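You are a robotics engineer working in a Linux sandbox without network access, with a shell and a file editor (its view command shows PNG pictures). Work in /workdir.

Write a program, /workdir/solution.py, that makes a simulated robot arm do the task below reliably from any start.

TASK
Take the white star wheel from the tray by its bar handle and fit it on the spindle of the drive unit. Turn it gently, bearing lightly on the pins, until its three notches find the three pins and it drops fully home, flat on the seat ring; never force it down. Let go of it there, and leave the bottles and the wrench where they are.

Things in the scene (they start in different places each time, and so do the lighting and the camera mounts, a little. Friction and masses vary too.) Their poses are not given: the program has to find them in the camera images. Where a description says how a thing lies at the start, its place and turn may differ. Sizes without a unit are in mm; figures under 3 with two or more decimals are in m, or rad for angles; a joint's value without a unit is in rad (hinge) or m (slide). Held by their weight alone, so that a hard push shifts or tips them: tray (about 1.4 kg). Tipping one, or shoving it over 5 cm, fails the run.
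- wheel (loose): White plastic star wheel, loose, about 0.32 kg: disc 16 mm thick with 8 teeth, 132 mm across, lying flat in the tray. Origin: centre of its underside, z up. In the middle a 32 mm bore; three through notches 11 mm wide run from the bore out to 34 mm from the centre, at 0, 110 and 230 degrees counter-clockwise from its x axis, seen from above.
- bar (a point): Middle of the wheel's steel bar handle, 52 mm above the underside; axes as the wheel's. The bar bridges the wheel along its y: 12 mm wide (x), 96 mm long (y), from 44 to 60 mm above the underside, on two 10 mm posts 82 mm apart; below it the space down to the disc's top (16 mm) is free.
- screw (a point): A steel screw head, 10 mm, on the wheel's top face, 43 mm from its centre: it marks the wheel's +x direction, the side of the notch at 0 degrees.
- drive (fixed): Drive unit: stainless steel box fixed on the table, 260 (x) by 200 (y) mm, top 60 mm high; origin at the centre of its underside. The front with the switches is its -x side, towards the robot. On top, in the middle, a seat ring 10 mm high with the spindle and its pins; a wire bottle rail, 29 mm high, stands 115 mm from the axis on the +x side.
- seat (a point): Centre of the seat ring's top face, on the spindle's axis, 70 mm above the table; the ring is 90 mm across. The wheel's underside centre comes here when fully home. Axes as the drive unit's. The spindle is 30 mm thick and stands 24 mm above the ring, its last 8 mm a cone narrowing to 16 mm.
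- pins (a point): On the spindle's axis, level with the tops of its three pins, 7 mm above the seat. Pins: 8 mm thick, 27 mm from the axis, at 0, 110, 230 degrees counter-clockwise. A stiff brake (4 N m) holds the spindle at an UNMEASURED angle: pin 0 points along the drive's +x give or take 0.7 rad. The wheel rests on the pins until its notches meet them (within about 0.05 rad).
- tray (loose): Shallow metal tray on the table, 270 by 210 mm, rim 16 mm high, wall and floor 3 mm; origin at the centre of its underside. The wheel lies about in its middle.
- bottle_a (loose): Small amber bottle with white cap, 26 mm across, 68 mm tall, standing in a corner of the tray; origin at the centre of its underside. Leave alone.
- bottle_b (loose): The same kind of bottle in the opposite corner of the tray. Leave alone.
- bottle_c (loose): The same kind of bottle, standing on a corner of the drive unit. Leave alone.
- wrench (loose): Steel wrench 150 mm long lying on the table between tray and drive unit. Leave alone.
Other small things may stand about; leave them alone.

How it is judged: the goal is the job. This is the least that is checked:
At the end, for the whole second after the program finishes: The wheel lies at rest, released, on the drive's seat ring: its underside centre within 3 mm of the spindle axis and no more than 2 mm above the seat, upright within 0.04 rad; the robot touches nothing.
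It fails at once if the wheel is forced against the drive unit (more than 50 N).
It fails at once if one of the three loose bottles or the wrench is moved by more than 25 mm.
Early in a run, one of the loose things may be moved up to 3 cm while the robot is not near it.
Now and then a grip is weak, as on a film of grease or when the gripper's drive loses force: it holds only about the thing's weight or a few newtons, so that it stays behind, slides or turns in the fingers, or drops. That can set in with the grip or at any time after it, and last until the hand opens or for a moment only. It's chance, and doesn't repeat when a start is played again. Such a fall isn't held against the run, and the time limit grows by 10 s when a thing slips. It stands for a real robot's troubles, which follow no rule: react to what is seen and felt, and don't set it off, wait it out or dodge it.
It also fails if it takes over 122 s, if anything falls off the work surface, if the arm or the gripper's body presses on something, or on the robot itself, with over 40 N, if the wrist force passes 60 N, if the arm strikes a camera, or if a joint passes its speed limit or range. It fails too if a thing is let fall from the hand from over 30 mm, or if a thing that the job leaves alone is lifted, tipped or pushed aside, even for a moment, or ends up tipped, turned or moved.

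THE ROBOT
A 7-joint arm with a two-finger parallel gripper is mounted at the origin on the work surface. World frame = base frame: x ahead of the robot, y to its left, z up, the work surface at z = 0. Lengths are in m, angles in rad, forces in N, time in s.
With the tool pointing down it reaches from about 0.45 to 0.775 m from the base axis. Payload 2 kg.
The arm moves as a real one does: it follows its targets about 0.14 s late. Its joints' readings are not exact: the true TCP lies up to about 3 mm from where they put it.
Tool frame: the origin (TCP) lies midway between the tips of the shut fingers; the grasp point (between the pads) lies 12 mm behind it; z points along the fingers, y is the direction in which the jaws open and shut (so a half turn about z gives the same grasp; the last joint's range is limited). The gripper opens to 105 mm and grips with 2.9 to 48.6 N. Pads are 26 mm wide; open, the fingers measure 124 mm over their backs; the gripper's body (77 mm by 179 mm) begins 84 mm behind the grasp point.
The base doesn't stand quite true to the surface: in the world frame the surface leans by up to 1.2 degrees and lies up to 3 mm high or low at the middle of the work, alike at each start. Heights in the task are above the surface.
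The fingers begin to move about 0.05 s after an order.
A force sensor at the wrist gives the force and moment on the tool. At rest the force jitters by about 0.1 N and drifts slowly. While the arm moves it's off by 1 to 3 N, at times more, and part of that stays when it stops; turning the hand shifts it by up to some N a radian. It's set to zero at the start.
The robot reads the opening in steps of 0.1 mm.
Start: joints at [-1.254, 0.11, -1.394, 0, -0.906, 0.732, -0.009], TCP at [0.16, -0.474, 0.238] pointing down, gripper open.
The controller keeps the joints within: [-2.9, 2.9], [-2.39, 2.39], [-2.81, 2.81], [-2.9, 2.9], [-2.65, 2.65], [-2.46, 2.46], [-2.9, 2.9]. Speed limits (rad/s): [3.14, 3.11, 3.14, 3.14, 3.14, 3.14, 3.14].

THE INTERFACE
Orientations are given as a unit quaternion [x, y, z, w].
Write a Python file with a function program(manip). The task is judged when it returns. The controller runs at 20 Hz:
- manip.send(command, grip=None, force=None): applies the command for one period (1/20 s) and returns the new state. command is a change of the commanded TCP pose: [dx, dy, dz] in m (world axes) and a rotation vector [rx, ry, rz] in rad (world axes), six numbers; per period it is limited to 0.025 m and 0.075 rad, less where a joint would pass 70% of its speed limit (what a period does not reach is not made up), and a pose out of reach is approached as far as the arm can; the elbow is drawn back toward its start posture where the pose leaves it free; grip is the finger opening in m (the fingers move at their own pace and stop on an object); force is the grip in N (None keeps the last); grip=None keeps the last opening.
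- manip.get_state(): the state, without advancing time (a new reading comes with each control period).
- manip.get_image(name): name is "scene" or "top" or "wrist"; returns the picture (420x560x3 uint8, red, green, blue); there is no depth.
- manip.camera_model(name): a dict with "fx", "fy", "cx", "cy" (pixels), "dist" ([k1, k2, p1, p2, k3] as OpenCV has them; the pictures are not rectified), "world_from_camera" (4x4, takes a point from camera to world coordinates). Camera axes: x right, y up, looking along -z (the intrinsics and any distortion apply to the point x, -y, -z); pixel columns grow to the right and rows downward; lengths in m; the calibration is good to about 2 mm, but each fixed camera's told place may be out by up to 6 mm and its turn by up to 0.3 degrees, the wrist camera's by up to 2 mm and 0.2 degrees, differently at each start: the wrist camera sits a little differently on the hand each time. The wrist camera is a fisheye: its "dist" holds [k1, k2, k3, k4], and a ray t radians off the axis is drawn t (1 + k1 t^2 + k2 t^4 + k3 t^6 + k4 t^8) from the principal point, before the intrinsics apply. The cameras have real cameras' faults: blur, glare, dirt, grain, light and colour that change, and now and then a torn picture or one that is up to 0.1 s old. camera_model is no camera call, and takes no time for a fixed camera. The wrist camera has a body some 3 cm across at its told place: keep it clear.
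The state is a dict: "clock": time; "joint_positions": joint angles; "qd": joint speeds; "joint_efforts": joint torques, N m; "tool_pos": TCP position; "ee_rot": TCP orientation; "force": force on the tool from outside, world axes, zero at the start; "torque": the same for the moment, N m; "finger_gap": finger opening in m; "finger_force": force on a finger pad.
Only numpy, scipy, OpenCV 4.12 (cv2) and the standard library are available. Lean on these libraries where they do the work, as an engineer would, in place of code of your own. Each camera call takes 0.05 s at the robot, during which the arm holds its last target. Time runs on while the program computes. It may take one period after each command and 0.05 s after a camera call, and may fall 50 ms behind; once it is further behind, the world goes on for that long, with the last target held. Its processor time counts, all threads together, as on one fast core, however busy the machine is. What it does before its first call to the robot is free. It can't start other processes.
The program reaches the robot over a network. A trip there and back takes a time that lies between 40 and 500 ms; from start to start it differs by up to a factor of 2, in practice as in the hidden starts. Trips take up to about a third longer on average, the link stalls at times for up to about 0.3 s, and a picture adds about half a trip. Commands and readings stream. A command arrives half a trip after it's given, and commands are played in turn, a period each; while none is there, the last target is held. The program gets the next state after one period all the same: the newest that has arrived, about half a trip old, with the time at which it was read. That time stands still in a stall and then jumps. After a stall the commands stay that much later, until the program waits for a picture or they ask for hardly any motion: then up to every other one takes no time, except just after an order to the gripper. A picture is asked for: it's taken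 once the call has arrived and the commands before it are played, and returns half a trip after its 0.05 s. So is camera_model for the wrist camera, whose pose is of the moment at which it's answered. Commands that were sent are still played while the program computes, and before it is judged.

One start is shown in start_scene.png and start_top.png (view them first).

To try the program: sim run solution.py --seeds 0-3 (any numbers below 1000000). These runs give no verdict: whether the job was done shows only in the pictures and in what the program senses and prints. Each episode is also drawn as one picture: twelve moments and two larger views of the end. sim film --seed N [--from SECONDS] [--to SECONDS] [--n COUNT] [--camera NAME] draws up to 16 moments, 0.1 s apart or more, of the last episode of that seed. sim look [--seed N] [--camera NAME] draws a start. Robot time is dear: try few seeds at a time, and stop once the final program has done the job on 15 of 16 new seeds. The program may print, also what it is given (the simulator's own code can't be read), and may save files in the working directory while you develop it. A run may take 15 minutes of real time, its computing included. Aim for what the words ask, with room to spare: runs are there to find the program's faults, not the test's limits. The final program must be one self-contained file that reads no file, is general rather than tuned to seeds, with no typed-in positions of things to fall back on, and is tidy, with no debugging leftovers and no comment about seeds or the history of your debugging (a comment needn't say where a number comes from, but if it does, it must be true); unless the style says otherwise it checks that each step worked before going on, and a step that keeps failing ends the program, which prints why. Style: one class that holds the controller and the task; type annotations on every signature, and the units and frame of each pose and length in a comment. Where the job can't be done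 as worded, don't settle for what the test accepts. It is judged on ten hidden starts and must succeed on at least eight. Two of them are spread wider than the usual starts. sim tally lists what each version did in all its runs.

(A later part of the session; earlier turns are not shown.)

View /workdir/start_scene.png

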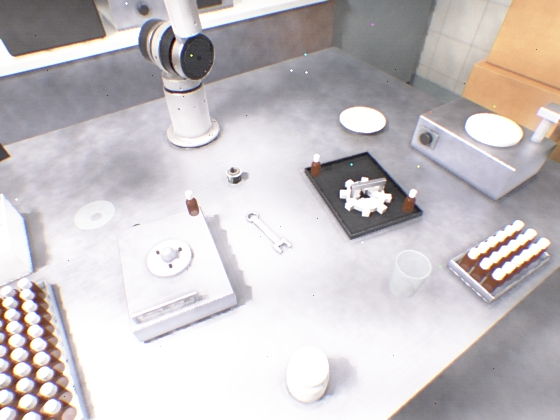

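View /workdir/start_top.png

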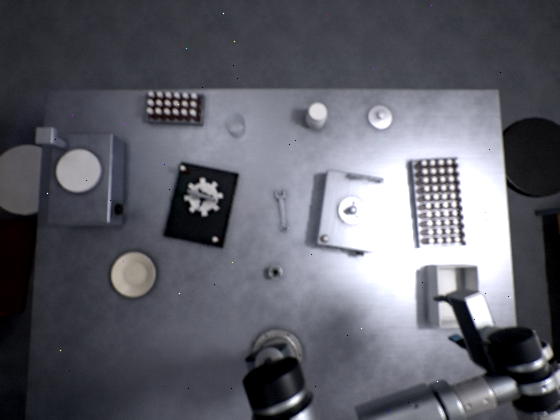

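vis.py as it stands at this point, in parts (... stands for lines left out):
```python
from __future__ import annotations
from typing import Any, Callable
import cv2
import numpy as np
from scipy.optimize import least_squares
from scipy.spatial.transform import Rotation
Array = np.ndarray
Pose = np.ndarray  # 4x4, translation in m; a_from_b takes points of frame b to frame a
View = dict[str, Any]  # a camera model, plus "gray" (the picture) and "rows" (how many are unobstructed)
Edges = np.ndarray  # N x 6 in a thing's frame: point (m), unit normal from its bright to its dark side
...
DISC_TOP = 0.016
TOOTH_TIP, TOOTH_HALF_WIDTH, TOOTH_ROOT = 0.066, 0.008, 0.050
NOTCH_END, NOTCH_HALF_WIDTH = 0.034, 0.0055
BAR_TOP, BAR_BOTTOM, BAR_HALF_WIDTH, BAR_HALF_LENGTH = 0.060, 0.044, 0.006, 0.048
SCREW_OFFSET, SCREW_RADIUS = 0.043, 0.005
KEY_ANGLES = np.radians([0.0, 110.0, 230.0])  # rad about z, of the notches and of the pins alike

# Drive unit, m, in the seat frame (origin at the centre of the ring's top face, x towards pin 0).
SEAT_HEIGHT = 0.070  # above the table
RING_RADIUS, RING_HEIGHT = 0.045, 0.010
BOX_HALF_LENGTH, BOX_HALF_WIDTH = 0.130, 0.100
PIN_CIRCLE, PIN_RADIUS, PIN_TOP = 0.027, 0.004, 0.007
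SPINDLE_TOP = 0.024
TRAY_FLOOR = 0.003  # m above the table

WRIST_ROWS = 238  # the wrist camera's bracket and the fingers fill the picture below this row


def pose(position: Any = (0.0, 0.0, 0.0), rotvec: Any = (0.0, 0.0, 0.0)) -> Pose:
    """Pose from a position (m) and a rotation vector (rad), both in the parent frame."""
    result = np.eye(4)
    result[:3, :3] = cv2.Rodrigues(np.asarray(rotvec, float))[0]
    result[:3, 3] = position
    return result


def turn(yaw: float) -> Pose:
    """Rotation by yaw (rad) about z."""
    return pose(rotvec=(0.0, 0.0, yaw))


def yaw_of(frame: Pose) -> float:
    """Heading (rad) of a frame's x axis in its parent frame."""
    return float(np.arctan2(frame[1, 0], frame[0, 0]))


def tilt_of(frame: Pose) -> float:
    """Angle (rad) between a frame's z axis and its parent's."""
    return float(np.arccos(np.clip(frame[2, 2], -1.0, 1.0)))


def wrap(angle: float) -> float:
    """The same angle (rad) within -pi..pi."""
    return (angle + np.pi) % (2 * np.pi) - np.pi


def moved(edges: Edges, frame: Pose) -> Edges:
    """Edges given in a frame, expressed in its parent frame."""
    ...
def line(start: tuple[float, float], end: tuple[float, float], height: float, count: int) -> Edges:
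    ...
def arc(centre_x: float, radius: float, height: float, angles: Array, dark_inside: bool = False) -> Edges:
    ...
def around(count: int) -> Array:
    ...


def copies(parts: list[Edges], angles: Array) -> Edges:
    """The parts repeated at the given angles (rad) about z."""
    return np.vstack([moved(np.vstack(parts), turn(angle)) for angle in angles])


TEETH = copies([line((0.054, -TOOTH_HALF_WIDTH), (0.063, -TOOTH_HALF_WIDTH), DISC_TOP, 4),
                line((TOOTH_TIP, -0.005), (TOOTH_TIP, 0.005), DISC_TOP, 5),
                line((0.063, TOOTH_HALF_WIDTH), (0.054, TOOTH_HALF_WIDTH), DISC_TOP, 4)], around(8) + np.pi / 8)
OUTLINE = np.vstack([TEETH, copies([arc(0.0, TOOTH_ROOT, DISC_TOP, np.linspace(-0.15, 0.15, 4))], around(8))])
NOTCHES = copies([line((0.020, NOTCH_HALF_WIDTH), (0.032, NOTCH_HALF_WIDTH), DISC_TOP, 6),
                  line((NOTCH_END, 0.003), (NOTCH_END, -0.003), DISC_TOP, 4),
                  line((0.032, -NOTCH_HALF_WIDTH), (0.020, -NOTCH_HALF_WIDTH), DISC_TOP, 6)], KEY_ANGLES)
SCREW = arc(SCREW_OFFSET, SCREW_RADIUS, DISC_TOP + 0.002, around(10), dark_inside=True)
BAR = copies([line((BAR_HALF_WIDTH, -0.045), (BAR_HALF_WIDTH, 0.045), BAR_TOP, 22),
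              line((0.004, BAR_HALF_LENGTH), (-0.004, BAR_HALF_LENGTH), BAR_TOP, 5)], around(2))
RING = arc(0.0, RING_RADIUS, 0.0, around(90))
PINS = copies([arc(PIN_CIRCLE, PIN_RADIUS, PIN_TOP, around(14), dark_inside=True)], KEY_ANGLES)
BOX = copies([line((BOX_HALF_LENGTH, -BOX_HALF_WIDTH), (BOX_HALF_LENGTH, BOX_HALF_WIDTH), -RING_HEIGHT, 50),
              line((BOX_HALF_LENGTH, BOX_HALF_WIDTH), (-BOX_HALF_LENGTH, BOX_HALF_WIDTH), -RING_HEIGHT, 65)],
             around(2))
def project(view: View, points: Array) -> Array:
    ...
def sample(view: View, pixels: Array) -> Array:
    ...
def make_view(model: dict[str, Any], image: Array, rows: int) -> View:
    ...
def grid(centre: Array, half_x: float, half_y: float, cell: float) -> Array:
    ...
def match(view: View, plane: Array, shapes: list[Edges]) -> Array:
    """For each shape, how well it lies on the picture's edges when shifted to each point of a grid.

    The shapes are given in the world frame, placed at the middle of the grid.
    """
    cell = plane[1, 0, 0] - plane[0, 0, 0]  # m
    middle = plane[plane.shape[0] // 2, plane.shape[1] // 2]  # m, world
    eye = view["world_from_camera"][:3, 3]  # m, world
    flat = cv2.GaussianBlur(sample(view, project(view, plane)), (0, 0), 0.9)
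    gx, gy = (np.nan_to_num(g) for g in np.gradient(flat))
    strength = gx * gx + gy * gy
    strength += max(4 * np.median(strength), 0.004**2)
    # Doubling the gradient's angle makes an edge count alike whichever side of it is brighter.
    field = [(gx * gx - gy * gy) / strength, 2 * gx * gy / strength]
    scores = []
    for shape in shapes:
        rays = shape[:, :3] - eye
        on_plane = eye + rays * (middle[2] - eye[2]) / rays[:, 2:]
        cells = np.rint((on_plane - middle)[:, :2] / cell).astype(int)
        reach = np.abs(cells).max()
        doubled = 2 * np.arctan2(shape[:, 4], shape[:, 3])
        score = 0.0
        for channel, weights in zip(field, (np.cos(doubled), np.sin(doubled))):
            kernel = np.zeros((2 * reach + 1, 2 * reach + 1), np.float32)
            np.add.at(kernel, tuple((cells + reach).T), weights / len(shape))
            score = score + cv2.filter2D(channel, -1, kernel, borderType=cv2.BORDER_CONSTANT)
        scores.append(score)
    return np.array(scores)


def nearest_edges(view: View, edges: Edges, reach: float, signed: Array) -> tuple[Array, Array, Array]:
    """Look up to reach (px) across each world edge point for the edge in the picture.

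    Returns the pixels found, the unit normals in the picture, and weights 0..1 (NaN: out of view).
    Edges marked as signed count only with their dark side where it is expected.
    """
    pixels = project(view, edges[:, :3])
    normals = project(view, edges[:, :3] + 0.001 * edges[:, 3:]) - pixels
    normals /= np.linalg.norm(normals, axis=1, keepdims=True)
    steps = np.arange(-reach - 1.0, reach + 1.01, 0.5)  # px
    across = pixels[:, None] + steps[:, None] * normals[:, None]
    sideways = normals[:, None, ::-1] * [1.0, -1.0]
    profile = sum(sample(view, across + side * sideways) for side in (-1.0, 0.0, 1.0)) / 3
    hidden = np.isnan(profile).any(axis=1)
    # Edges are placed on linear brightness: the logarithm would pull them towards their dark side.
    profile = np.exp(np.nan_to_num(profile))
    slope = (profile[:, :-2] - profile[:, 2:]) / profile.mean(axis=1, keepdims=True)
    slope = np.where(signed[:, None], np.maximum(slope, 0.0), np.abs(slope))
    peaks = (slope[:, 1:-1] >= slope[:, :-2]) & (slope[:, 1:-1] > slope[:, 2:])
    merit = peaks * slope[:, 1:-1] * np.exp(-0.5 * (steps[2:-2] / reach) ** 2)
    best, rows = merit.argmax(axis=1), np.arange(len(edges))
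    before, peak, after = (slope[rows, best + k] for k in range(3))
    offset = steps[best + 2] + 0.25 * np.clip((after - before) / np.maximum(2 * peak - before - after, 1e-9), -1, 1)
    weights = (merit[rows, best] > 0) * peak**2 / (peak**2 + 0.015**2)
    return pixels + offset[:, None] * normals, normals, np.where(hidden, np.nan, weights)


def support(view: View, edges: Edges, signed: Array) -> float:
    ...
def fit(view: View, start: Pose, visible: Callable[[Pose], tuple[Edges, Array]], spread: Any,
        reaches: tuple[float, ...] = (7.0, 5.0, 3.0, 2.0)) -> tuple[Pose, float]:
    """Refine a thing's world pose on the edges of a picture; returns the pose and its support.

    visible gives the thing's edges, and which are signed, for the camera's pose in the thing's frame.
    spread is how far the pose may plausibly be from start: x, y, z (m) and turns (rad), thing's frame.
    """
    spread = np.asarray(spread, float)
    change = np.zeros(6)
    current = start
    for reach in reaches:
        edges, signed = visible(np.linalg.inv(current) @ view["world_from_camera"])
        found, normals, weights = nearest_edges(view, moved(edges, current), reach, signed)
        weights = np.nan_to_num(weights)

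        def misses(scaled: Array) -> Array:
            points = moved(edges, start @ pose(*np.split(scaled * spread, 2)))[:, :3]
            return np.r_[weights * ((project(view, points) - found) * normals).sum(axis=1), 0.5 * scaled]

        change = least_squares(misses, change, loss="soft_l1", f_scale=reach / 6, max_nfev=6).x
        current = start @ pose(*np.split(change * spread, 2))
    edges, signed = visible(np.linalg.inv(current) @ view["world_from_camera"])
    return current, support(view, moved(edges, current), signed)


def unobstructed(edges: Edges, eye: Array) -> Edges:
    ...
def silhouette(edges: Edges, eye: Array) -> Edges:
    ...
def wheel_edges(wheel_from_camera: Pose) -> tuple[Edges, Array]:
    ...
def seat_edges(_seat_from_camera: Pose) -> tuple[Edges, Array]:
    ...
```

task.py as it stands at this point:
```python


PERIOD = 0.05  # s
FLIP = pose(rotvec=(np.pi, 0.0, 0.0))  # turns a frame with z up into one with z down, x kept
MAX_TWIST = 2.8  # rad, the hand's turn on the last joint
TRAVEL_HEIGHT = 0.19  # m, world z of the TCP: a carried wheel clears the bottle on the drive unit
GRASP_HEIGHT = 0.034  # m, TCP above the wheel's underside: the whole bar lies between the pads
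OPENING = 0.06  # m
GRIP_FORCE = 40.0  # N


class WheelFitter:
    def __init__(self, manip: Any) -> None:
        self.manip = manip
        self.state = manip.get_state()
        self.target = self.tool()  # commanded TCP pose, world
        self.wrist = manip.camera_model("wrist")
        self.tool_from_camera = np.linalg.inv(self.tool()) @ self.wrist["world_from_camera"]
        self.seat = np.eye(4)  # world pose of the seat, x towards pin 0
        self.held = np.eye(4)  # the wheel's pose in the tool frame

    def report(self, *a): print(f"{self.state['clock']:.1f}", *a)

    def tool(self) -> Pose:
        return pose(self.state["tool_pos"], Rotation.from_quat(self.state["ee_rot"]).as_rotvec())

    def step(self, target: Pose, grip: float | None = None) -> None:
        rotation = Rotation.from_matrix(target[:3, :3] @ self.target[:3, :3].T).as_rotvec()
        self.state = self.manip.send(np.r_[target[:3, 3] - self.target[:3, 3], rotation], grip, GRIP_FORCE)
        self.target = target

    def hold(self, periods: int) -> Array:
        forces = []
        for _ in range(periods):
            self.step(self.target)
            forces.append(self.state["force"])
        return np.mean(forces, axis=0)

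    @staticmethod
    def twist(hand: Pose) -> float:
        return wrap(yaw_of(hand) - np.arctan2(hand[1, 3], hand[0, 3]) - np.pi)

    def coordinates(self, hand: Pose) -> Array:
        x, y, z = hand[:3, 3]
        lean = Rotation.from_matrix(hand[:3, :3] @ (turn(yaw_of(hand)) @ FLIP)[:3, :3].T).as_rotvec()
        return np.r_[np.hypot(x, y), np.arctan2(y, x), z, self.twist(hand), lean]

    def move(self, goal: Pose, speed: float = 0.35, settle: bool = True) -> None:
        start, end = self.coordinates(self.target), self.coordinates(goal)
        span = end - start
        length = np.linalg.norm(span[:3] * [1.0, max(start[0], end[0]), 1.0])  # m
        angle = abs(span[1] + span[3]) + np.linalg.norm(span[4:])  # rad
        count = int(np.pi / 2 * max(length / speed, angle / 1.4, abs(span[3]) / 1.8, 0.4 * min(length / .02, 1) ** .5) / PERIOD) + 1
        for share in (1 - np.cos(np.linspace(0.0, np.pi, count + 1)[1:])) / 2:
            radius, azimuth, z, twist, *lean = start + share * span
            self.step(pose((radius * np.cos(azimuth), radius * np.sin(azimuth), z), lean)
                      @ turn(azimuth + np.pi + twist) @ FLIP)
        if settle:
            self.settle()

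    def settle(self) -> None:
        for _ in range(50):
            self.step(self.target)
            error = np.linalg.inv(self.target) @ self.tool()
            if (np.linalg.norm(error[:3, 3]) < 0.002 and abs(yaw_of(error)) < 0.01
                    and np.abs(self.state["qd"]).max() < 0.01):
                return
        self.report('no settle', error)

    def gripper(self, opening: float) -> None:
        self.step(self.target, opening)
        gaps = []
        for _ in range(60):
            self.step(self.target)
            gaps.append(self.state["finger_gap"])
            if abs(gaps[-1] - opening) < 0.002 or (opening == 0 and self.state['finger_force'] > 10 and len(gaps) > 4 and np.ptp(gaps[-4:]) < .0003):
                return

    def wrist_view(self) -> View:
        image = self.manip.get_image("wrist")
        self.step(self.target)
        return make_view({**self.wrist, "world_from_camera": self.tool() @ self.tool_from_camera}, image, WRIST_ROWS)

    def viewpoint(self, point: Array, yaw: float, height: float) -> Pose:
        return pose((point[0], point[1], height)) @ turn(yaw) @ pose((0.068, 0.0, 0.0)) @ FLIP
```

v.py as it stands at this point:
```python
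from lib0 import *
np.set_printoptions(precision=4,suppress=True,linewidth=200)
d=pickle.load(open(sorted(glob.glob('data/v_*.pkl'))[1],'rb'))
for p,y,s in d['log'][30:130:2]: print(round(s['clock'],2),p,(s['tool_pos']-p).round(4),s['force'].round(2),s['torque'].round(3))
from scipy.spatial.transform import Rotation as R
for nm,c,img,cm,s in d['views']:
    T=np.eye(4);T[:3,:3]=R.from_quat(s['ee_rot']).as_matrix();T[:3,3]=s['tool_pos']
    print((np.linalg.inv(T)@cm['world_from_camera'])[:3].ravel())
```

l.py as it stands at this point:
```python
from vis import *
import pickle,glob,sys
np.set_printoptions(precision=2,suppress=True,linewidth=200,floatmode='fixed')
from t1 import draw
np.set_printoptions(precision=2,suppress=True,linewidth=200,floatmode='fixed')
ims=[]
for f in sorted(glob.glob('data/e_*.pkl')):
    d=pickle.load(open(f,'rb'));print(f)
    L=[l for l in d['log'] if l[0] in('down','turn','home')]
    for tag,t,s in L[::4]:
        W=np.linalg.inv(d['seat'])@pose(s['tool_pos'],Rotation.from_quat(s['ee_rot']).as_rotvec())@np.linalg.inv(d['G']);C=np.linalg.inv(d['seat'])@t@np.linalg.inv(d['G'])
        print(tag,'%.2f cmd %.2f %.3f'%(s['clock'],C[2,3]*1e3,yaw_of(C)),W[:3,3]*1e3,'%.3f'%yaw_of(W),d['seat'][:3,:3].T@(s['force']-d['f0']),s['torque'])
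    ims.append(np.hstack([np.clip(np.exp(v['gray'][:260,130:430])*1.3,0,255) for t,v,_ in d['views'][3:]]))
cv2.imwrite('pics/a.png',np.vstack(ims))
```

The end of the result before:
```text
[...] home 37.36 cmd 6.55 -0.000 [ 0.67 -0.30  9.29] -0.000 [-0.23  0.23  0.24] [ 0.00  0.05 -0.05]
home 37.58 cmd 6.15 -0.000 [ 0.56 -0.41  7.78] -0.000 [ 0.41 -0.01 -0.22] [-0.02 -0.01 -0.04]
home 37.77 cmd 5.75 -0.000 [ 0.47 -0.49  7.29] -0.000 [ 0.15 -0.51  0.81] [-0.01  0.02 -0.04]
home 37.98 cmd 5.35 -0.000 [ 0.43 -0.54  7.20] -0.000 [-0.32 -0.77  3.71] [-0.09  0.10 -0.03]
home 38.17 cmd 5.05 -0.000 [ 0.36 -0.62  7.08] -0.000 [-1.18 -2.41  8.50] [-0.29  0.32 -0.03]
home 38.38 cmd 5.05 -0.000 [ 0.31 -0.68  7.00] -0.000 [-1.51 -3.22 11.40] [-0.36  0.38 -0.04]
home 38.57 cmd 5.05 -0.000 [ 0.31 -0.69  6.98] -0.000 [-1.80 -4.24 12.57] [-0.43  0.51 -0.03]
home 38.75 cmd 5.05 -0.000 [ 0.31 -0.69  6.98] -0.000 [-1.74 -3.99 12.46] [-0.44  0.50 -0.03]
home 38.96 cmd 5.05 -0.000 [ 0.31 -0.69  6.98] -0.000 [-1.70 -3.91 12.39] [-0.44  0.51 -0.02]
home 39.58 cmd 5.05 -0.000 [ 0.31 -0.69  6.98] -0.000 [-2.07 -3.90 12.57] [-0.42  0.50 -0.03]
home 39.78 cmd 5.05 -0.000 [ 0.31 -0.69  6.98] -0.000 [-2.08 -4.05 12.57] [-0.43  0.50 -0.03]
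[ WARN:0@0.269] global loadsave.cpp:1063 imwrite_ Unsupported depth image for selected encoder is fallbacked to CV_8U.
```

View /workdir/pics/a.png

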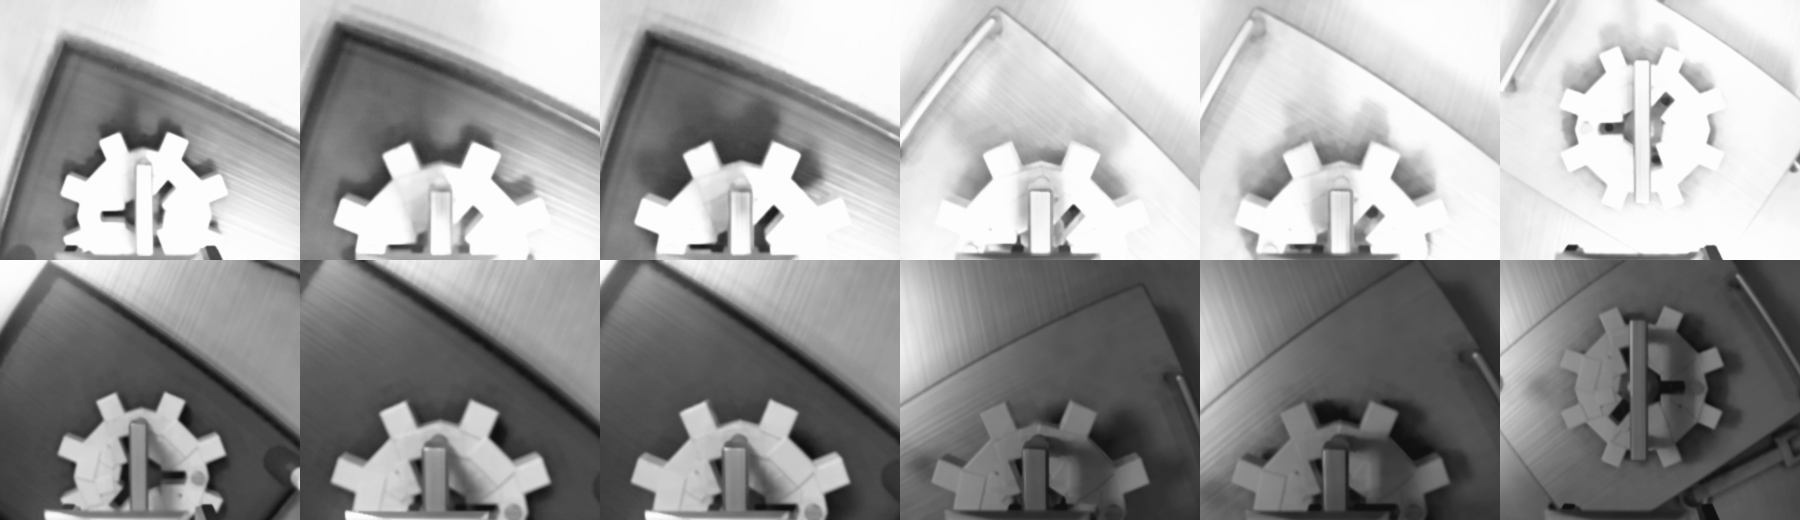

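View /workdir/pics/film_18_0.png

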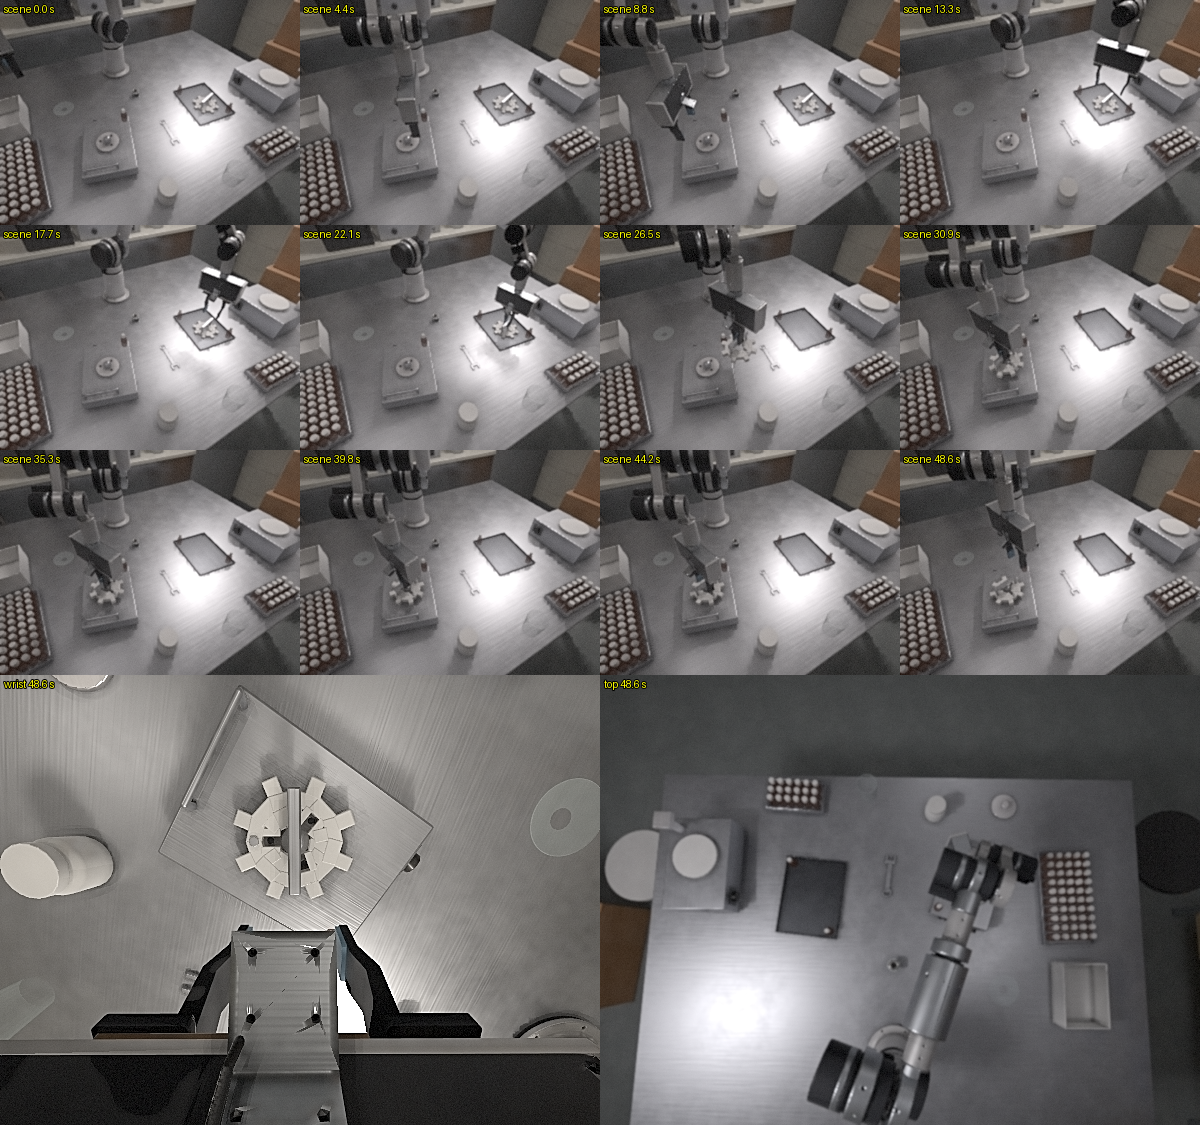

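```bash
cd /workdir; python3 - <<'E'
s=open('vis.py').read()
s='''"""Fit the star wheel on the drive unit's spindle.

The fixed cameras find the wheel and the drive unit roughly; the wrist camera then fits their known
edges. The wheel is lowered on to the pins a little out of line, turned under a light load until it
drops, released, and looked at once more. If a grip fails, the wheel is found and taken again.

Lengths are in m, angles in rad, forces in N. "World" is the robot's base frame.
"""
'''+s
s=s.replace("RING_RADIUS, RING_HEIGHT = 0.045, 0.010","RING_RADIUS, RING_HEIGHT = 0.0445, 0.010  # the ring's bright top looks a little under 90 mm across")
s=s.replace("""    slope = np.where(signed[:, None], np.maximum(slope, 0.0), np.abs(slope))
""","""    darkening = np.sign(slope)
    slope = np.where(signed[:, None], np.maximum(slope, 0.0), np.abs(slope))
""")
s=s.replace("""    return pixels + offset[:, None] * normals, normals, np.where(hidden, np.nan, weights)""",
"""    return (pixels + offset[:, None] * normals, normals * darkening[rows, best + 1, None],
            np.where(hidden, np.nan, weights))""")
s=s.replace("Returns the pixels found, the unit normals in the picture, and weights 0..1 (NaN: out of view).","Returns the pixels found, their normals towards the dark side, and weights 0..1 (NaN: out of view).")
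s=s.replace("    change = np.zeros(6)\n","    change = np.zeros(7)  # the six pose changes in units of spread, and how far bright areas bloom (px)\n")
s=s.replace("""            points = moved(edges, start @ pose(*np.split(scaled * spread, 2)))[:, :3]
            return np.r_[weights * ((project(view, points) - found) * normals).sum(axis=1), 0.5 * scaled]""",
"""            points = moved(edges, start @ pose(*np.split(scaled[:6] * spread, 2)))[:, :3]
            across = ((project(view, points) - found) * normals).sum(axis=1) + scaled[6]
            return np.r_[weights * across, 0.5 * scaled]""")
s=s.replace("np.split(change * spread, 2)","np.split(change[:6] * spread, 2)")
s+='''

def ring_edges(_seat_from_camera: Pose) -> tuple[Edges, Array]:
    """The ring alone, for use while the pins' angle is unknown."""
    return RING, np.ones(len(RING), bool)


def teeth_edges(wheel_from_camera: Pose) -> tuple[Edges, Array]:
    """The teeth alone, for use while it is unknown which tooth is which."""
    edges = silhouette(TEETH, wheel_from_camera[:3, 3])
    return edges, np.zeros(len(edges), bool)


def middle_of(plane: Array) -> Array:
    """The middle point (m, world) of a grid."""
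    return plane[plane.shape[0] // 2, plane.shape[1] // 2]


def best_cell(scores: Array) -> tuple[int, ...]:
    """Index of the highest score."""
    return np.unravel_index(scores.argmax(), scores.shape)


def joint_match(views: list[View], plane: Array, edges: Edges, yaws: Array) -> Array:
    """Scores of a level shape for each yaw (rad) and grid point, averaged over cameras that disagree a little."""
    shapes = [moved(edges, pose(middle_of(plane)) @ turn(yaw)) for yaw in yaws]
    return np.mean([[cv2.GaussianBlur(cv2.dilate(score, np.ones((3, 3))), (0, 0), 1.0)
                     for score in match(view, plane, shapes)] for view in views], axis=0)


def workspace(height: float) -> tuple[Array, Array]:
    """A grid (m, world) at a height over the table ahead of the robot, and which points are about in reach."""
    plane = grid(np.array([0.55, 0.0, height]), 0.4, 0.6, 0.003)
    radius = np.hypot(plane[..., 0], plane[..., 1])
    return plane, (radius > REACH[0] - 0.08) & (radius < REACH[1] + 0.04)


def spot_wheel(views: list[View], heights: tuple[float, ...]) -> tuple[Array, float]:
    """Rough world position (m) of a wheel with its underside at one of the heights (m), and the score."""
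    spots = []
    for height in heights:
        plane, in_reach = workspace(height + DISC_TOP)
        scores = joint_match(views, plane, moved(OUTLINE, pose((0.0, 0.0, -DISC_TOP))), around(48)[:6])
        scores = scores.max(axis=0) * in_reach
        spots.append((plane[best_cell(scores)] - [0.0, 0.0, DISC_TOP], float(scores.max())))
    return max(spots, key=lambda spot: spot[1])


def spot_drives(views: list[View], wheel: Array) -> list[Pose]:
    """The likeliest rough world poses of the seat (axes as the drive unit's), clear of the wheel (m, world)."""
    plane, in_reach = workspace(SEAT_HEIGHT)
    yaws = np.arange(-0.9, 0.91, 0.045)  # the unit's front faces the robot
    box = joint_match(views, plane, BOX, yaws)
    scores = (joint_match(views, plane, RING, np.zeros(1))[0] + box.max(axis=0)) * in_reach
    scores[np.linalg.norm(plane - wheel, axis=-1) < 0.18] = 0.0
    seats = []
    for _ in range(3):
        i, j = best_cell(scores)
        seats.append(pose(plane[i, j]) @ turn(yaws[box[:, i, j].argmax()]))
        scores[np.linalg.norm(plane - plane[i, j], axis=-1) < 0.05] = 0.0
    return seats


def measure_seat(view: View, rough: Pose) -> tuple[Pose, float]:
    """World pose of the seat with x towards pin 0, from the drive's rough pose, and the support for it."""
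    plane = grid(rough[:3, 3], 0.11, 0.11, 0.00125)
    scores = match(view, plane, [moved(RING, pose(middle_of(plane)))])[0]
    ring, _ = fit(view, pose(plane[best_cell(scores)]), ring_edges, LEVEL)
    signed = np.ones(len(PINS), bool)
    start = max((ring @ turn(yaw_of(rough) + yaw) for yaw in np.arange(-1.0, 1.0, 0.03)),
                key=lambda seat: support(view, moved(PINS, seat), signed))
    seat, quality = fit(view, start, seat_edges, LEVEL, (3.0, 2.0))
    return seat, min(quality, support(view, moved(PINS, seat), signed) + 0.15)


def likeness(view: View, wheel: Pose) -> float:
    """How well the bar and the dark notches show where a wheel's world pose puts them."""
    eye = (np.linalg.inv(wheel) @ view["world_from_camera"])[:3, 3]
    walls = moved(unobstructed(NOTCHES, eye), wheel)
    if len(walls) == 0:
        return 0.0
    sides = walls[:, None, :3] + np.array([[-0.004], [0.004]]) * walls[:, None, 3:]  # m, world
    bright, dark = sample(view, project(view, sides)).T
    contrast = np.nan_to_num(np.tanh((bright - dark) / 0.2)).mean()
    return float(contrast) + support(view, moved(BAR, wheel), np.zeros(len(BAR), bool))


def refine_wheel(view: View, start: Pose) -> tuple[Pose, float]:
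    """World pose of the wheel near a known one, and its support; a tilt too small to measure counts as none."""
    wheel, quality = fit(view, start, wheel_edges, FREE, (6.0, 4.0, 3.0, 2.0))
    if tilt_of(wheel) > SMALLEST_TILT:
        return wheel, quality
    return fit(view, pose(wheel[:3, 3]) @ turn(yaw_of(wheel)), wheel_edges, LEVEL, (3.0, 2.0))


def measure_wheel(view: View, rough: Array, fallen: bool) -> tuple[Pose, float]:
    """World pose of the wheel near a rough position (m, world), and its support.

    A fallen wheel may lie farther off, tilted, and at any height up to the spindle's.
    """
    heights, leans, half, cell = [rough[2]], [np.zeros(3)], 0.12, 0.00125
    if fallen:
        heights, half, cell = np.arange(0.003, 0.1, 0.022), 0.2, 0.0025
        leans += [tilt * np.array([np.cos(a), np.sin(a), 0.0])
                  for tilt, count in ((0.3, 6), (0.55, 10)) for a in around(count)]
    attitudes = [pose(rotvec=lean) @ turn(yaw) @ pose((0.0, 0.0, -DISC_TOP))
                 for lean in leans for yaw in around(56)[:7]]
    guesses = []
    for height in heights:
        plane = grid(np.array([rough[0], rough[1], height + DISC_TOP]), half, half, cell)
        scores = match(view, plane, [moved(OUTLINE, pose(middle_of(plane)) @ a) for a in attitudes])
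        guesses += [(score.max(), pose(plane[best_cell(score)]) @ a) for score, a in zip(scores, attitudes)]
    guesses.sort(key=lambda guess: -guess[0])
    discs = [fit(view, start, teeth_edges, FREE if fallen else LEVEL) for _, start in guesses[:5 if fallen else 1]]
    discs.sort(key=lambda disc: -disc[1])
    turns = sorted((disc @ turn(yaw) for disc, _ in discs[:2] for yaw in around(8)),
                   key=lambda wheel: -likeness(view, wheel))
    wheels = [refine_wheel(view, start) for start in turns[:3 if fallen else 1]]
    return max(wheels, key=lambda wheel: wheel[1] + likeness(view, wheel[0]))
'''
s=s.replace("    middle = plane[plane.shape[0] // 2, plane.shape[1] // 2]  # m, world","    middle = middle_of(plane)  # m, world")
s=s.replace('''WRIST_ROWS = 238  # the wrist camera's bracket and the fingers fill the picture below this row
''','''# Vision.
WRIST_ROWS = 238  # the wrist camera's bracket and the fingers fill the picture below this row
FREE = (0.005, 0.005, 0.01, 0.1, 0.1, 0.1)  # m and rad, thing's frame: how far a fit may move a guess
LEVEL = (0.005, 0.005, 0.01, 1e-4, 1e-4, 0.1)  # the same for a thing that lies flat
SMALLEST_TILT = 0.08  # rad, that one picture tells from none
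GOOD_FIT = 0.5  # support at which a pose is believed

# Arm and gripper.
PERIOD = 0.05  # s
REACH = (0.45, 0.775)  # m from the base axis
MAX_TWIST = 2.8  # rad, the hand's turn on the last joint, either way
VIEW_HEIGHT = 0.10  # m, TCP above the seat or the wheel's bar when looking at it
TRAVEL_HEIGHT = 0.19  # m, world z of the TCP: a carried wheel clears the bottle on the drive unit
GRASP_HEIGHT = 0.032  # m, TCP above the wheel's underside: the whole bar lies between the pads
TEST_LIFT = 0.022  # m, world z
OPENING = 0.06  # m between the fingers
GRIP_FORCE = 40.0  # N

# Fitting.
LEAD = 0.15  # rad out of line with the pins at which the wheel is set down on them
SWEEP = 0.3  # rad either side of the pins' measured angle within which the notches are sought
TURN_RATE = 0.06  # rad/s
BEARING = 5.0  # N on the pins, of which about 3 N is the wheel's own weight
TOUCH = 2.0  # N, more than the force reading wanders in a slow move
BLOCKED = 0.45  # N m about the spindle, more than friction on the pins gives
LAST_START = 98.0  # s, after which there is no time to take the wheel again
''')
open('vis.py','w').write(s)
E
cat > task.py <<'E'


class WheelFitter:
    """Drives the arm through the job. A step that keeps failing raises RuntimeError with the reason."""

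    def __init__(self, manip: Any) -> None:
        self.manip = manip
        self.state = manip.get_state()
        self.target = self.tool()  # commanded TCP pose, world
        self.wrist = manip.camera_model("wrist")
        self.tool_from_camera = np.linalg.inv(self.tool()) @ self.wrist["world_from_camera"]
        self.seat = np.eye(4)  # world pose of the seat, x towards pin 0
        self.held = np.eye(4)  # pose of the gripped wheel, tool frame
        self.carrying = False  # the fingers have shut on the bar and have not been opened since

    # ---- Arm and gripper ----

    def report(self, message: str) -> None:
        """Print a line of progress with the robot's time."""
        print(f"{self.state['clock']:5.1f} s  {message}")

    def tool(self) -> Pose:
        """Measured TCP pose, world."""
        return pose(self.state["tool_pos"], Rotation.from_quat(self.state["ee_rot"]).as_rotvec())

    def step(self, target: Pose, grip: float | None = None) -> None:
        """Command a TCP pose (world), and if given a finger opening (m), for one period."""
        rotation = Rotation.from_matrix(target[:3, :3] @ self.target[:3, :3].T).as_rotvec()
        self.state = self.manip.send(np.r_[target[:3, 3] - self.target[:3, 3], rotation], grip, GRIP_FORCE)
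        self.target = target

    def resting_load(self) -> Array:
        """Mean force (N) and moment (N m), world axes, over a short stand."""
        loads = []
        for _ in range(6):
            self.step(self.target)
            loads.append(np.r_[self.state["force"], self.state["torque"]])
        return np.mean(loads, axis=0)

    def has_bar(self) -> bool:
        """Whether the fingers stand as far apart as the bar is wide."""
        return abs(self.state["finger_gap"] - 2 * BAR_HALF_WIDTH) < 0.005

    @staticmethod
    def twist(hand: Pose) -> float:
        """The turn (rad) of the last joint that a downward TCP pose (world) needs."""
        return wrap(yaw_of(hand) - np.arctan2(hand[1, 3], hand[0, 3]) - np.pi)

    def polar(self, hand: Pose) -> Array:
        """A TCP pose (world) as radius (m), azimuth (rad), height (m), twist (rad) and lean (rotation vector)."""
        x, y, z = hand[:3, 3]
        lean = Rotation.from_matrix(hand[:3, :3] @ (turn(yaw_of(hand)) @ FLIP)[:3, :3].T).as_rotvec()
        return np.r_[np.hypot(x, y), np.arctan2(y, x), z, self.twist(hand), lean]

    def glide(self, goal: Pose, speed: float = 0.35) -> bool:
        """Send a smooth path round the base to a TCP pose (world) at up to speed (m/s); stops if the bar is lost."""
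        start = self.polar(self.target)
        span = self.polar(goal) - start
        length = np.linalg.norm(span[:3] * [1.0, start[0] + max(span[0], 0.0), 1.0])  # m
        angle = max(abs(span[1] + span[3]), abs(span[3])) + np.linalg.norm(span[4:])  # rad
        duration = np.pi / 2 * max(length / speed, angle / 1.35, 0.3)  # s
        for share in (1 - np.cos(np.linspace(0.0, np.pi, int(duration / PERIOD) + 2)[1:])) / 2:
            if self.carrying and not self.has_bar():
                return False
            radius, azimuth, z, twist, *lean = start + share * span
            self.step(pose((radius * np.cos(azimuth), radius * np.sin(azimuth), z), lean)
                      @ turn(azimuth + np.pi + twist) @ FLIP)
        return True

    def settle(self) -> bool:
        """Wait until the arm stands still at its target."""
        for _ in range(45):
            self.step(self.target)
            error = np.linalg.inv(self.target) @ self.tool()
            if (np.linalg.norm(error[:3, 3]) < 0.003 and abs(yaw_of(error)) < 0.015
                    and np.abs(self.state["qd"]).max() < 0.01):
                return True
        return False

    def move(self, goal: Pose, speed: float = 0.35) -> bool:
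        """Go to a TCP pose (world) at up to speed (m/s) and come to rest; False if the bar is lost on the way."""
        for _ in range(3):
            if not self.glide(goal, speed):
                return False
            if self.settle():
                return not self.carrying or self.has_bar()
            if np.linalg.norm(self.state["force"]) > 20.0:
                self.glide(pose((0.0, 0.0, 0.02)) @ self.tool(), 0.1)
                raise RuntimeError("the hand met something on its way")
            self.target = self.tool()  # the controller does not make up what it has missed
        raise RuntimeError(f"the arm cannot reach {goal[:3, 3].round(3)}")

    def raised(self, height: float) -> Pose:
        """The commanded TCP pose (world), made upright and brought up to at least a world height (m)."""
        x, y, z = self.target[:3, 3]
        return pose((x, y, max(z, height))) @ turn(yaw_of(self.target)) @ FLIP

    def shut(self) -> bool:
        """Shut the fingers and wait until they stop; True if they are on the bar."""
        self.step(self.target, 0.0)
        gap, since = self.state["finger_gap"], self.state["clock"]
        for _ in range(60):
            self.step(self.target)
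            if abs(self.state["finger_gap"] - gap) > 0.0003:
                gap, since = self.state["finger_gap"], self.state["clock"]
            elif gap < OPENING - 0.005 and self.state["clock"] - since > 0.2:
                break
        self.carrying = self.has_bar()
        return self.carrying

    def release(self) -> None:
        """Open the fingers and draw the hand back along them, clear of the bar."""
        self.carrying = False
        for _ in range(80):
            self.step(self.target, OPENING)
            if self.state["finger_gap"] > 0.7 * OPENING:
                self.glide(self.target @ pose((0.0, 0.0, -0.05)), 0.15)
                return
        raise RuntimeError("the gripper does not open")

    # ---- Looking ----

    def fixed_views(self) -> list[View]:
        """Fresh pictures from the two fixed cameras."""
        images = {name: self.manip.get_image(name) for name in ("top", "scene")}
        return [make_view(self.manip.camera_model(name), image, len(image)) for name, image in images.items()]

    def wrist_view(self) -> View:
        """A fresh picture from the wrist camera of the standing arm."""
        image = self.manip.get_image("wrist")
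        self.step(self.target)
        return make_view({**self.wrist, "world_from_camera": self.tool() @ self.tool_from_camera}, image, WRIST_ROWS)

    def go_over(self, point: Array, height: float, twist: float) -> None:
        """Put the wrist camera over a world point (m), with the TCP at a world height (m) and a twist (rad)."""
        heading = np.arctan2(point[1], point[0]) + np.pi + twist
        goal = pose((point[0], point[1], height)) @ turn(heading) @ pose((0.068, 0.0, 0.0)) @ FLIP
        radius = np.hypot(*goal[:2, 3])
        goal[:2, 3] *= np.clip(radius, REACH[0] + 0.01, REACH[1] - 0.02) / radius
        if self.target[2, 3] < height - 0.02:
            self.glide(self.raised(height - 0.02))
        self.move(goal)

    def side_twist(self) -> float:
        """The nearer of the two twists (rad) that put the camera beside the hand, where it costs no reach."""
        return float(np.copysign(np.pi / 2, self.twist(self.target)))

    def survey(self) -> Array:
        """Find the seat and its pins; returns the wheel's rough position (m, world)."""
        for _ in range(3):
            views = self.fixed_views()
            wheel, score = spot_wheel(views, (TRAY_FLOOR,))
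            if score > 0.3 and any(self.locate_seat(rough) for rough in spot_drives(views, wheel)):
                return wheel
        raise RuntimeError("the wheel and the drive unit's seat were not both found")

    def locate_seat(self, rough: Pose) -> bool:
        """Measure the seat near a rough world pose with the hand turned both ways.

        The wrist camera's mounting error shifts the two results oppositely, so their mean is free of it
        and their difference corrects the mounting.
        """
        seats = []
        first = self.side_twist()
        for twist in (first, -first):
            self.go_over(rough[:3, 3], SEAT_HEIGHT + VIEW_HEIGHT, twist)
            for _ in range(3):
                seat, quality = measure_seat(self.wrist_view(), rough)
                if quality > GOOD_FIT:
                    break
            else:
                return False
            seats.append(seat)
        between = np.linalg.inv(seats[1]) @ seats[0]
        if np.hypot(*between[:2, 3]) > 0.014 or abs(yaw_of(between)) > 0.06:
            return False
        self.seat = seats[1] @ pose(between[:3, 3] / 2) @ turn(yaw_of(between) / 2)
        self.tool_from_camera[:2, 3] += (self.tool()[:3, :3].T @ (self.seat - seats[1])[:3, 3])[:2]
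        self.report(f"seat at {self.seat[:3, 3].round(4)} m, pin 0 at {yaw_of(self.seat):.3f} rad")
        return True

    def locate_wheel(self, rough: Array, fallen: bool) -> Pose:
        """World pose of the wheel, last known near a world position (m); fallen if it left the hand there."""
        for attempt in range(4):
            if attempt == 2:
                self.glide(self.raised(0.25))
                self.move(turn(np.copysign(0.7, -rough[1])) @ self.target)  # out of the fixed cameras' way
                rough, _ = spot_wheel(self.fixed_views(), (TRAY_FLOOR, 0.035, SEAT_HEIGHT))
            height = 0.25 if fallen else rough[2] + BAR_TOP + VIEW_HEIGHT
            twist = self.side_twist()
            self.go_over(rough, height, -twist if attempt % 2 and fallen else twist)
            wheel, quality = measure_wheel(self.wrist_view(), rough, fallen)
            if fallen and quality > 0.7 * GOOD_FIT:
                self.go_over(wheel[:3, 3], max(wheel[2, 3] + BAR_TOP + VIEW_HEIGHT, TRAVEL_HEIGHT), self.side_twist())
                wheel, quality = measure_wheel(self.wrist_view(), wheel[:3, 3], fallen)
            if quality > GOOD_FIT:
                return wheel
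            fallen = fallen or attempt > 0
        raise RuntimeError("the wheel was not found lying with its bar upwards")

    def check_grip(self) -> bool:
        """Measure where the wheel sits in the hand; False if it is not seen there."""
        for _ in range(2):
            view = self.wrist_view()
            expected = self.tool() @ self.held
            wheel, quality = fit(view, expected, wheel_edges, FREE)
            if quality < GOOD_FIT + 0.15:
                slipped = [expected @ pose((0.0, 0.0, BAR_TOP - slide), (pitch, 0.0, 0.0)) @ pose((0.0, 0.0, -BAR_TOP))
                           for slide in (0.0, 0.015) for pitch in (-0.2, 0.0, 0.2)]
                wheel, quality = max((fit(view, start, wheel_edges, FREE) for start in slipped), key=lambda f: f[1])
            # Between flat pads the bar can only slide in their plane and pitch about their normal.
            change = np.linalg.inv(expected) @ wheel
            pitch = Rotation.from_matrix(change[:3, :3]).as_rotvec()[0]
            if abs(pitch) < SMALLEST_TILT:
                pitch = 0.0
                wheel, quality = fit(view, expected @ pose(change[:3, 3]), wheel_edges, LEVEL, (4.0, 3.0, 2.0))
                change = np.linalg.inv(expected) @ wheel
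            if quality > GOOD_FIT and abs(change[0, 3]) < 0.004:
                self.held = self.held @ pose((0.0, change[1, 3], change[2, 3]), (pitch, 0.0, 0.0))
                return True
        return False

    def is_home(self, wheel: Pose, felt_home: bool) -> bool:
        """Whether a released wheel (world pose) lies on the seat, given whether its drop was felt."""
        relative = np.linalg.inv(self.seat) @ wheel
        off_axis, height, off_pins = np.hypot(*relative[:2, 3]), relative[2, 3], abs(yaw_of(relative))
        self.report(f"wheel {off_axis * 1e3:.1f} mm off the axis, {height * 1e3:.1f} mm above the seat, "
                    f"{off_pins:.3f} rad off the pins")
        # One picture gives the height only to a few mm; well in line, the pins cannot be bearing the wheel.
        low = height < (PIN_TOP if felt_home and off_pins < 0.035 else PIN_TOP / 2)
        return off_axis < 0.004 and off_pins < 0.07 and tilt_of(relative) < SMALLEST_TILT and low

    # ---- Handling ----

    def pick(self, wheel: Pose) -> bool:
        """Take the wheel (world pose) by its bar and lift it a little; otherwise leave it lying, hand open."""
        if tilt_of(wheel) > 0.75:
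            raise RuntimeError("the wheel lies too steeply to be taken by its bar")
        grasps = [turn(side * np.pi / 2) @ pose((0.0, 0.0, GRASP_HEIGHT)) @ FLIP for side in (-1, 1)]  # wheel frame
        grasps = [grasp for grasp in grasps if abs(self.twist(wheel @ grasp)) < MAX_TWIST]
        grasp = min(grasps, key=lambda g: max(abs(self.twist(wheel @ g)), abs(self.twist(self.seat @ g)) + 0.1))
        self.step(self.target, OPENING)
        above = wheel @ pose((0.0, 0.0, 0.09)) @ grasp
        self.move(above)
        seen, quality = refine_wheel(self.wrist_view(), wheel)
        if quality < GOOD_FIT:
            seen, quality = refine_wheel(self.wrist_view(), wheel)
        if quality < GOOD_FIT or np.linalg.norm((seen - wheel)[:3, 3]) > 0.012:
            self.report("the wheel is not where it was seen")
            return False
        self.move(seen @ grasp, 0.15)
        self.held = np.linalg.inv(grasp)
        floor = self.target[2, 3]  # m, world z of the TCP with the wheel at rest
        if not (self.shut() and self.move(pose((0.0, 0.0, TEST_LIFT)) @ self.target, 0.08) and self.check_grip()
                and np.linalg.norm((grasp @ self.held)[:3, 3]) < 0.009):
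            self.report("the grip did not hold")
        elif abs(self.twist(self.seat @ grasp)) > MAX_TWIST - 0.1:
            self.report("turning the wheel where it lies, to grip it the other way round")
            self.move(self.target @ turn(1.0))
        else:
            return True
        self.set_down(floor)
        self.release()
        return False

    def set_down(self, floor: float) -> None:
        """Lower the hand until the wheel rests on something, at most to a world height (m) of the TCP."""
        if not self.has_bar():
            return
        zero = self.resting_load()[2]
        while self.target[2, 3] > floor and self.state["force"][2] - zero < 2 * TOUCH and self.has_bar():
            self.step(pose((0.0, 0.0, -0.006 * PERIOD)) @ self.target)

    def over_seat(self, height: float, angle: float) -> Pose:
        """World TCP pose that holds the wheel on the axis, at a height (m) and angle (rad) in the seat frame."""
        return self.seat @ pose((0.0, 0.0, height)) @ turn(angle) @ np.linalg.inv(self.held)

    def in_seat_frame(self, hand: Pose) -> Pose:
        """Pose of the held wheel in the seat frame, for a TCP pose (world)."""
        return np.linalg.inv(self.seat) @ hand @ self.held

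    def mount(self) -> bool:
        """Carry the wheel to the spindle and work it down; True if it was felt to drop home.

        Afterwards the wheel is on the spindle or has left the hand, so the fingers may be opened.
        """
        lead = -np.copysign(LEAD, self.twist(self.over_seat(0.0, 0.0)))  # away from the last joint's limit
        if np.hypot(*self.in_seat_frame(self.target)[:2, 3]) > 0.01:
            arrival = self.over_seat(0.0, lead)
            arrival[2, 3] = TRAVEL_HEIGHT
            if not (self.glide(self.raised(TRAVEL_HEIGHT), 0.25) and self.glide(arrival)):
                return False
        for _ in range(3):
            if not self.move(self.over_seat(SPINDLE_TOP + 0.028, lead), 0.15):
                return False
            if not self.check_grip() and self.has_bar():
                self.report("the wheel is not seen clearly in the hand; going by feel")
            elif not self.move(self.over_seat(SPINDLE_TOP + 0.005, lead), 0.06):
                return False
            if self.feel_home(lead):
                return True
            if not self.has_bar() or self.in_seat_frame(self.tool())[2, 3] < 2 * PIN_TOP:
                return False
        raise RuntimeError("the wheel does not go over the spindle")

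    def feel_home(self, lead: float) -> bool:
        """Lower the wheel on to the pins, lead (rad) out of line, and turn it until it has dropped on to the ring.

        The hand yields sideways to the spindle's cone throughout, bears lightly, and turns only while bearing.
        """
        zero = self.resting_load()
        load = np.zeros(6)  # N and N m, world axes, smoothed
        direction = -np.sign(lead)
        on_pins = None  # m, height of the wheel over the seat when it came to rest on the pins
        resting = stuck = reversals = 0
        clocks = [-1.0, -1.0]  # s, of the last two readings
        for _ in range(int(24.0 / PERIOD)):
            stalled = self.state["clock"] == clocks[0]
            clocks = [clocks[1], self.state["clock"]]
            if stalled:
                self.step(self.target)
                continue
            load += 0.6 * (np.r_[self.state["force"], self.state["torque"]] - zero - load)
            height = self.in_seat_frame(self.tool())[2, 3]
            commanded = self.in_seat_frame(self.target)
            if not self.has_bar() or height < -0.006 or stuck > 5.0 / PERIOD or reversals > 2:
                break

            if load[2] > TOUCH:
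                rise = min(0.00025 * (load[2] - BEARING), 0.005)  # m/s
            else:
                rise = -0.005 if commanded[2, 3] > PIN_TOP + 0.006 else -0.002
            push = np.linalg.norm(load[:2])
            sideways = load[:2] / max(push, 1e-6) * np.clip(0.0004 * (push - 1.0), 0.0, 0.004)  # m/s, world

            resting = resting + 1 if load[2] > 0.6 * BEARING else 0
            rate = 0.0  # rad/s
            if resting and height > 2 * PIN_TOP:
                stuck += 1
            elif resting > 6:
                on_pins = height if on_pins is None else on_pins
                if height < on_pins - 0.65 * PIN_TOP:
                    self.report(f"dropped {(on_pins - height) * 1e3:.1f} mm on to the ring")
                    return True
                if (direction * yaw_of(commanded) > SWEEP or direction * load[5] < -BLOCKED
                        or direction * self.twist(self.target) > MAX_TWIST):
                    direction, reversals = -direction, reversals + 1
                rate = direction * TURN_RATE if load[2] < 2 * BEARING else 0.0

            centre = (self.target @ self.held)[:3, 3]  # m, world
            self.step(pose(centre + np.r_[sideways, rise] * PERIOD) @ turn(rate * PERIOD) @ pose(-centre)
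                      @ self.target)
        self.report("no drop was felt")
        return False

    def run(self) -> None:
        """Do the job, taking the wheel afresh for as long as it is not seen to lie home."""
        wheel = self.locate_wheel(self.survey(), fallen=False)
        for _ in range(6):
            if self.state["clock"] > LAST_START:
                raise RuntimeError("there is no time left for another try")
            felt_home = fallen = False
            rough = wheel[:3, 3]  # m, world
            if self.pick(wheel):
                felt_home = self.mount()
                rough = (self.tool() @ self.held)[:3, 3]
                fallen = not self.has_bar()
                if fallen:
                    self.report("the wheel has slipped from the hand")
                else:
                    rough = self.seat[:3, 3]
                self.release()
            wheel = self.locate_wheel(rough, fallen or tilt_of(wheel) > SMALLEST_TILT and not felt_home)
            if self.is_home(wheel, felt_home):
                self.report("the wheel is home")
                return
        raise RuntimeError("the wheel is not home after six tries")


def program(manip: Any) -> None:
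    """Entry point."""
    try:
        WheelFitter(manip).run()
    except RuntimeError as reason:
        print(f"Stopped: {reason}")
E
python3 - <<'E'
s=open('/workdir/vis.py').read()
s=s.replace('''TEETH = copies(''','''FLIP = pose(rotvec=(np.pi, 0.0, 0.0))  # turns a frame with z up into one with z down, x kept

TEETH = copies(''')
open('/workdir/vis.py','w').write(s)
E
cat > dev.py <<'E'

import pickle,os
_fit=fit
def program(manip):
    np.set_printoptions(precision=4,suppress=True,linewidth=200)
    class X(WheelFitter):
        log=[];views=[];fx=[]
        def step(s,t,grip=None):
            super().step(t,grip);s.log.append((t,s.state,s.held,s.carrying))
        def wrist_view(s):
            v=super().wrist_view();s.views.append((s.state['clock'],v,s.tool()));return v
        def fixed_views(s):
            v=super().fixed_views();s.fx.append(v);return v
        def check_grip(s):
            h=s.held;r=super().check_grip();d=np.linalg.inv(h)@s.held;s.report(f'grip {r} {d[:3,3]*1e3} {tilt_of(d):.2f} F={s.state["finger_force"]:.1f}');return r
        def feel_home(s,l):
            n=len(s.log);r=super().feel_home(l);L=s.log[n:]
            F=np.array([x[1]['force'] for x in L]);F=F-F[:6].mean(0);M=np.array([x[1]['torque'][2] for x in L]);e=s.in_seat_frame(s.tool())
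            s.report(f'feel {len(L)*.05:.1f}s peakFz {F[:,2].max():.1f} lat {np.linalg.norm(F[:,:2],axis=1).max():.1f} Mz {np.abs(M-M[0]).max():.2f} end {e[:3,3]*1e3} {yaw_of(e):.3f} twist {s.twist(s.target):.2f}');return r
    #HOOK
    g=globals();ms,mw=measure_seat,measure_wheel
    def ms2(v,r):
        T,q=ms(v,r);a.report(f' seat {T[:3,3]} {yaw_of(T):.3f} (drive {yaw_of(r):.2f}) q={q:.2f}');return T,q
    def mw2(v,r,f):
        T,q=mw(v,r,f);a.report(f' wheel {T[:3,3]} {yaw_of(T):.3f} tilt {tilt_of(T):.2f} q={q:.2f} like={likeness(v,T):.2f} opp={likeness(v,T@turn(np.pi)):.2f} {f}');return T,q
    g['measure_seat']=ms2;g['measure_wheel']=mw2
    a=X(manip)
    try:a.run()
    except RuntimeError as e:print('Stopped',e)
    for _,v,_ in a.views: v['gray']=v['gray'].astype('f2')
    n='/workdir/data/r_%.4f_%.4f.pkl'%tuple(a.seat[:2,3]);print(n)
    pickle.dump(dict(log=a.log,views=a.views,seat=a.seat,fx=a.fx),open(n,'wb'))
E
cat vis.py task.py > solution.py; cat solution.py dev.py > run_dev.py
cat > t3.py <<'E'
from solution import *
import pickle,glob,time
np.set_printoptions(precision=4,suppress=True,linewidth=200)
for f in sorted(glob.glob('data/v_*.pkl')):
    d=pickle.load(open(f,'rb'))
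    for nm,c,img,cm,s in d['views']:
        t=time.time();v=make_view(cm,img,WRIST_ROWS)
        if nm=='ring':T,q=measure_seat(v,pose([c[0],c[1],.07]));print(nm,T[:3,3],round(yaw_of(T),3),round(q,2),round(time.time()-t,2))
        else:
            T,q=measure_wheel(v,np.r_[c[:2],.003],False);print(nm,T[:3,3],round(yaw_of(T),3),round(q,2),round(likeness(v,T),2),round(likeness(v,T@turn(np.pi)),2),round(time.time()-t,2))
    t=time.time();T,q=measure_wheel(v,np.r_[c[:2]+.04,.003],True);print('fallen',T[:3,3],round(yaw_of(T),3),round(q,2),round(time.time()-t,2))
for f in sorted(glob.glob('data/e_*.pkl')):
    d=pickle.load(open(f,'rb'));T,q=measure_wheel(d['views'][-1][1],d['seat'][:3,3],False);print(T[:3,3],yaw_of(T),q)
E
python3 t3.py
```

```text
ring [ 0.5487 -0.2428  0.069 ] 0.283 0.84 0.06
ring [ 0.5448 -0.2445  0.0693] 0.28 0.91 0.05
wheel [0.5344 0.2834 0.0034] 0.294 0.62 1.59 0.73 0.08
wheel [0.5327 0.2853 0.0017] 0.292 0.88 1.69 0.9 0.08
wheel [0.5356 0.2883 0.0029] 0.293 0.56 1.55 0.65 0.08
fallen [0.5356 0.2883 0.003 ] 0.293 0.56 1.71
ring [ 0.4958 -0.2395  0.0666] -0.036 0.87 0.05
ring [ 0.4927 -0.242   0.0672] -0.038 0.91 0.05
wheel [0.5517 0.1735 0.0018] 1.593 0.84 1.66 0.81 0.08
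wheel [0.5501 0.1755 0.0023] 1.591 0.85 1.63 0.9 0.08
wheel [0.5528 0.178  0.0021] 1.592 0.89 1.75 0.95 0.08
fallen [0.5528 0.178  0.0021] 1.592 0.89 1.68
ring [0.5045 0.2138 0.0666] -0.336 0.89 0.05
ring [0.5003 0.2083 0.0668] -0.34 0.88 0.05
wheel [ 0.5528 -0.1156  0.0032] 0.396 0.9 1.57 0.51 0.08
wheel [ 0.5548 -0.1115  0.0034] 0.397 0.85 1.6 0.58 0.08
wheel [ 0.5599 -0.1131  0.0031] 0.397 0.87 1.66 0.74 0.08
fallen [ 0.5599 -0.1131  0.0031] 0.397 0.87 1.73
ring [0.4733 0.2134 0.0662] -0.446 0.91 0.05
ring [0.4709 0.2104 0.0663] -0.448 0.9 0.05
wheel [ 0.5966 -0.3371  0.0041] 0.942 0.8 1.59 0.55 0.08
wheel [ 0.5985 -0.3353  0.0049] 0.942 0.79 1.45 0.5 0.08
wheel [ 0.6009 -0.3374  0.0042] 0.943 0.76 1.46 0.5 0.08
fallen [ 0.6009 -0.3374  0.0042] 0.943 0.76 1.73
[ 0.5473 -0.2432  0.0701] 0.2842967888018141 0.6469530663594762
[0.5034 0.2093 0.0675] -0.334675059827046 0.8620930977914996
```

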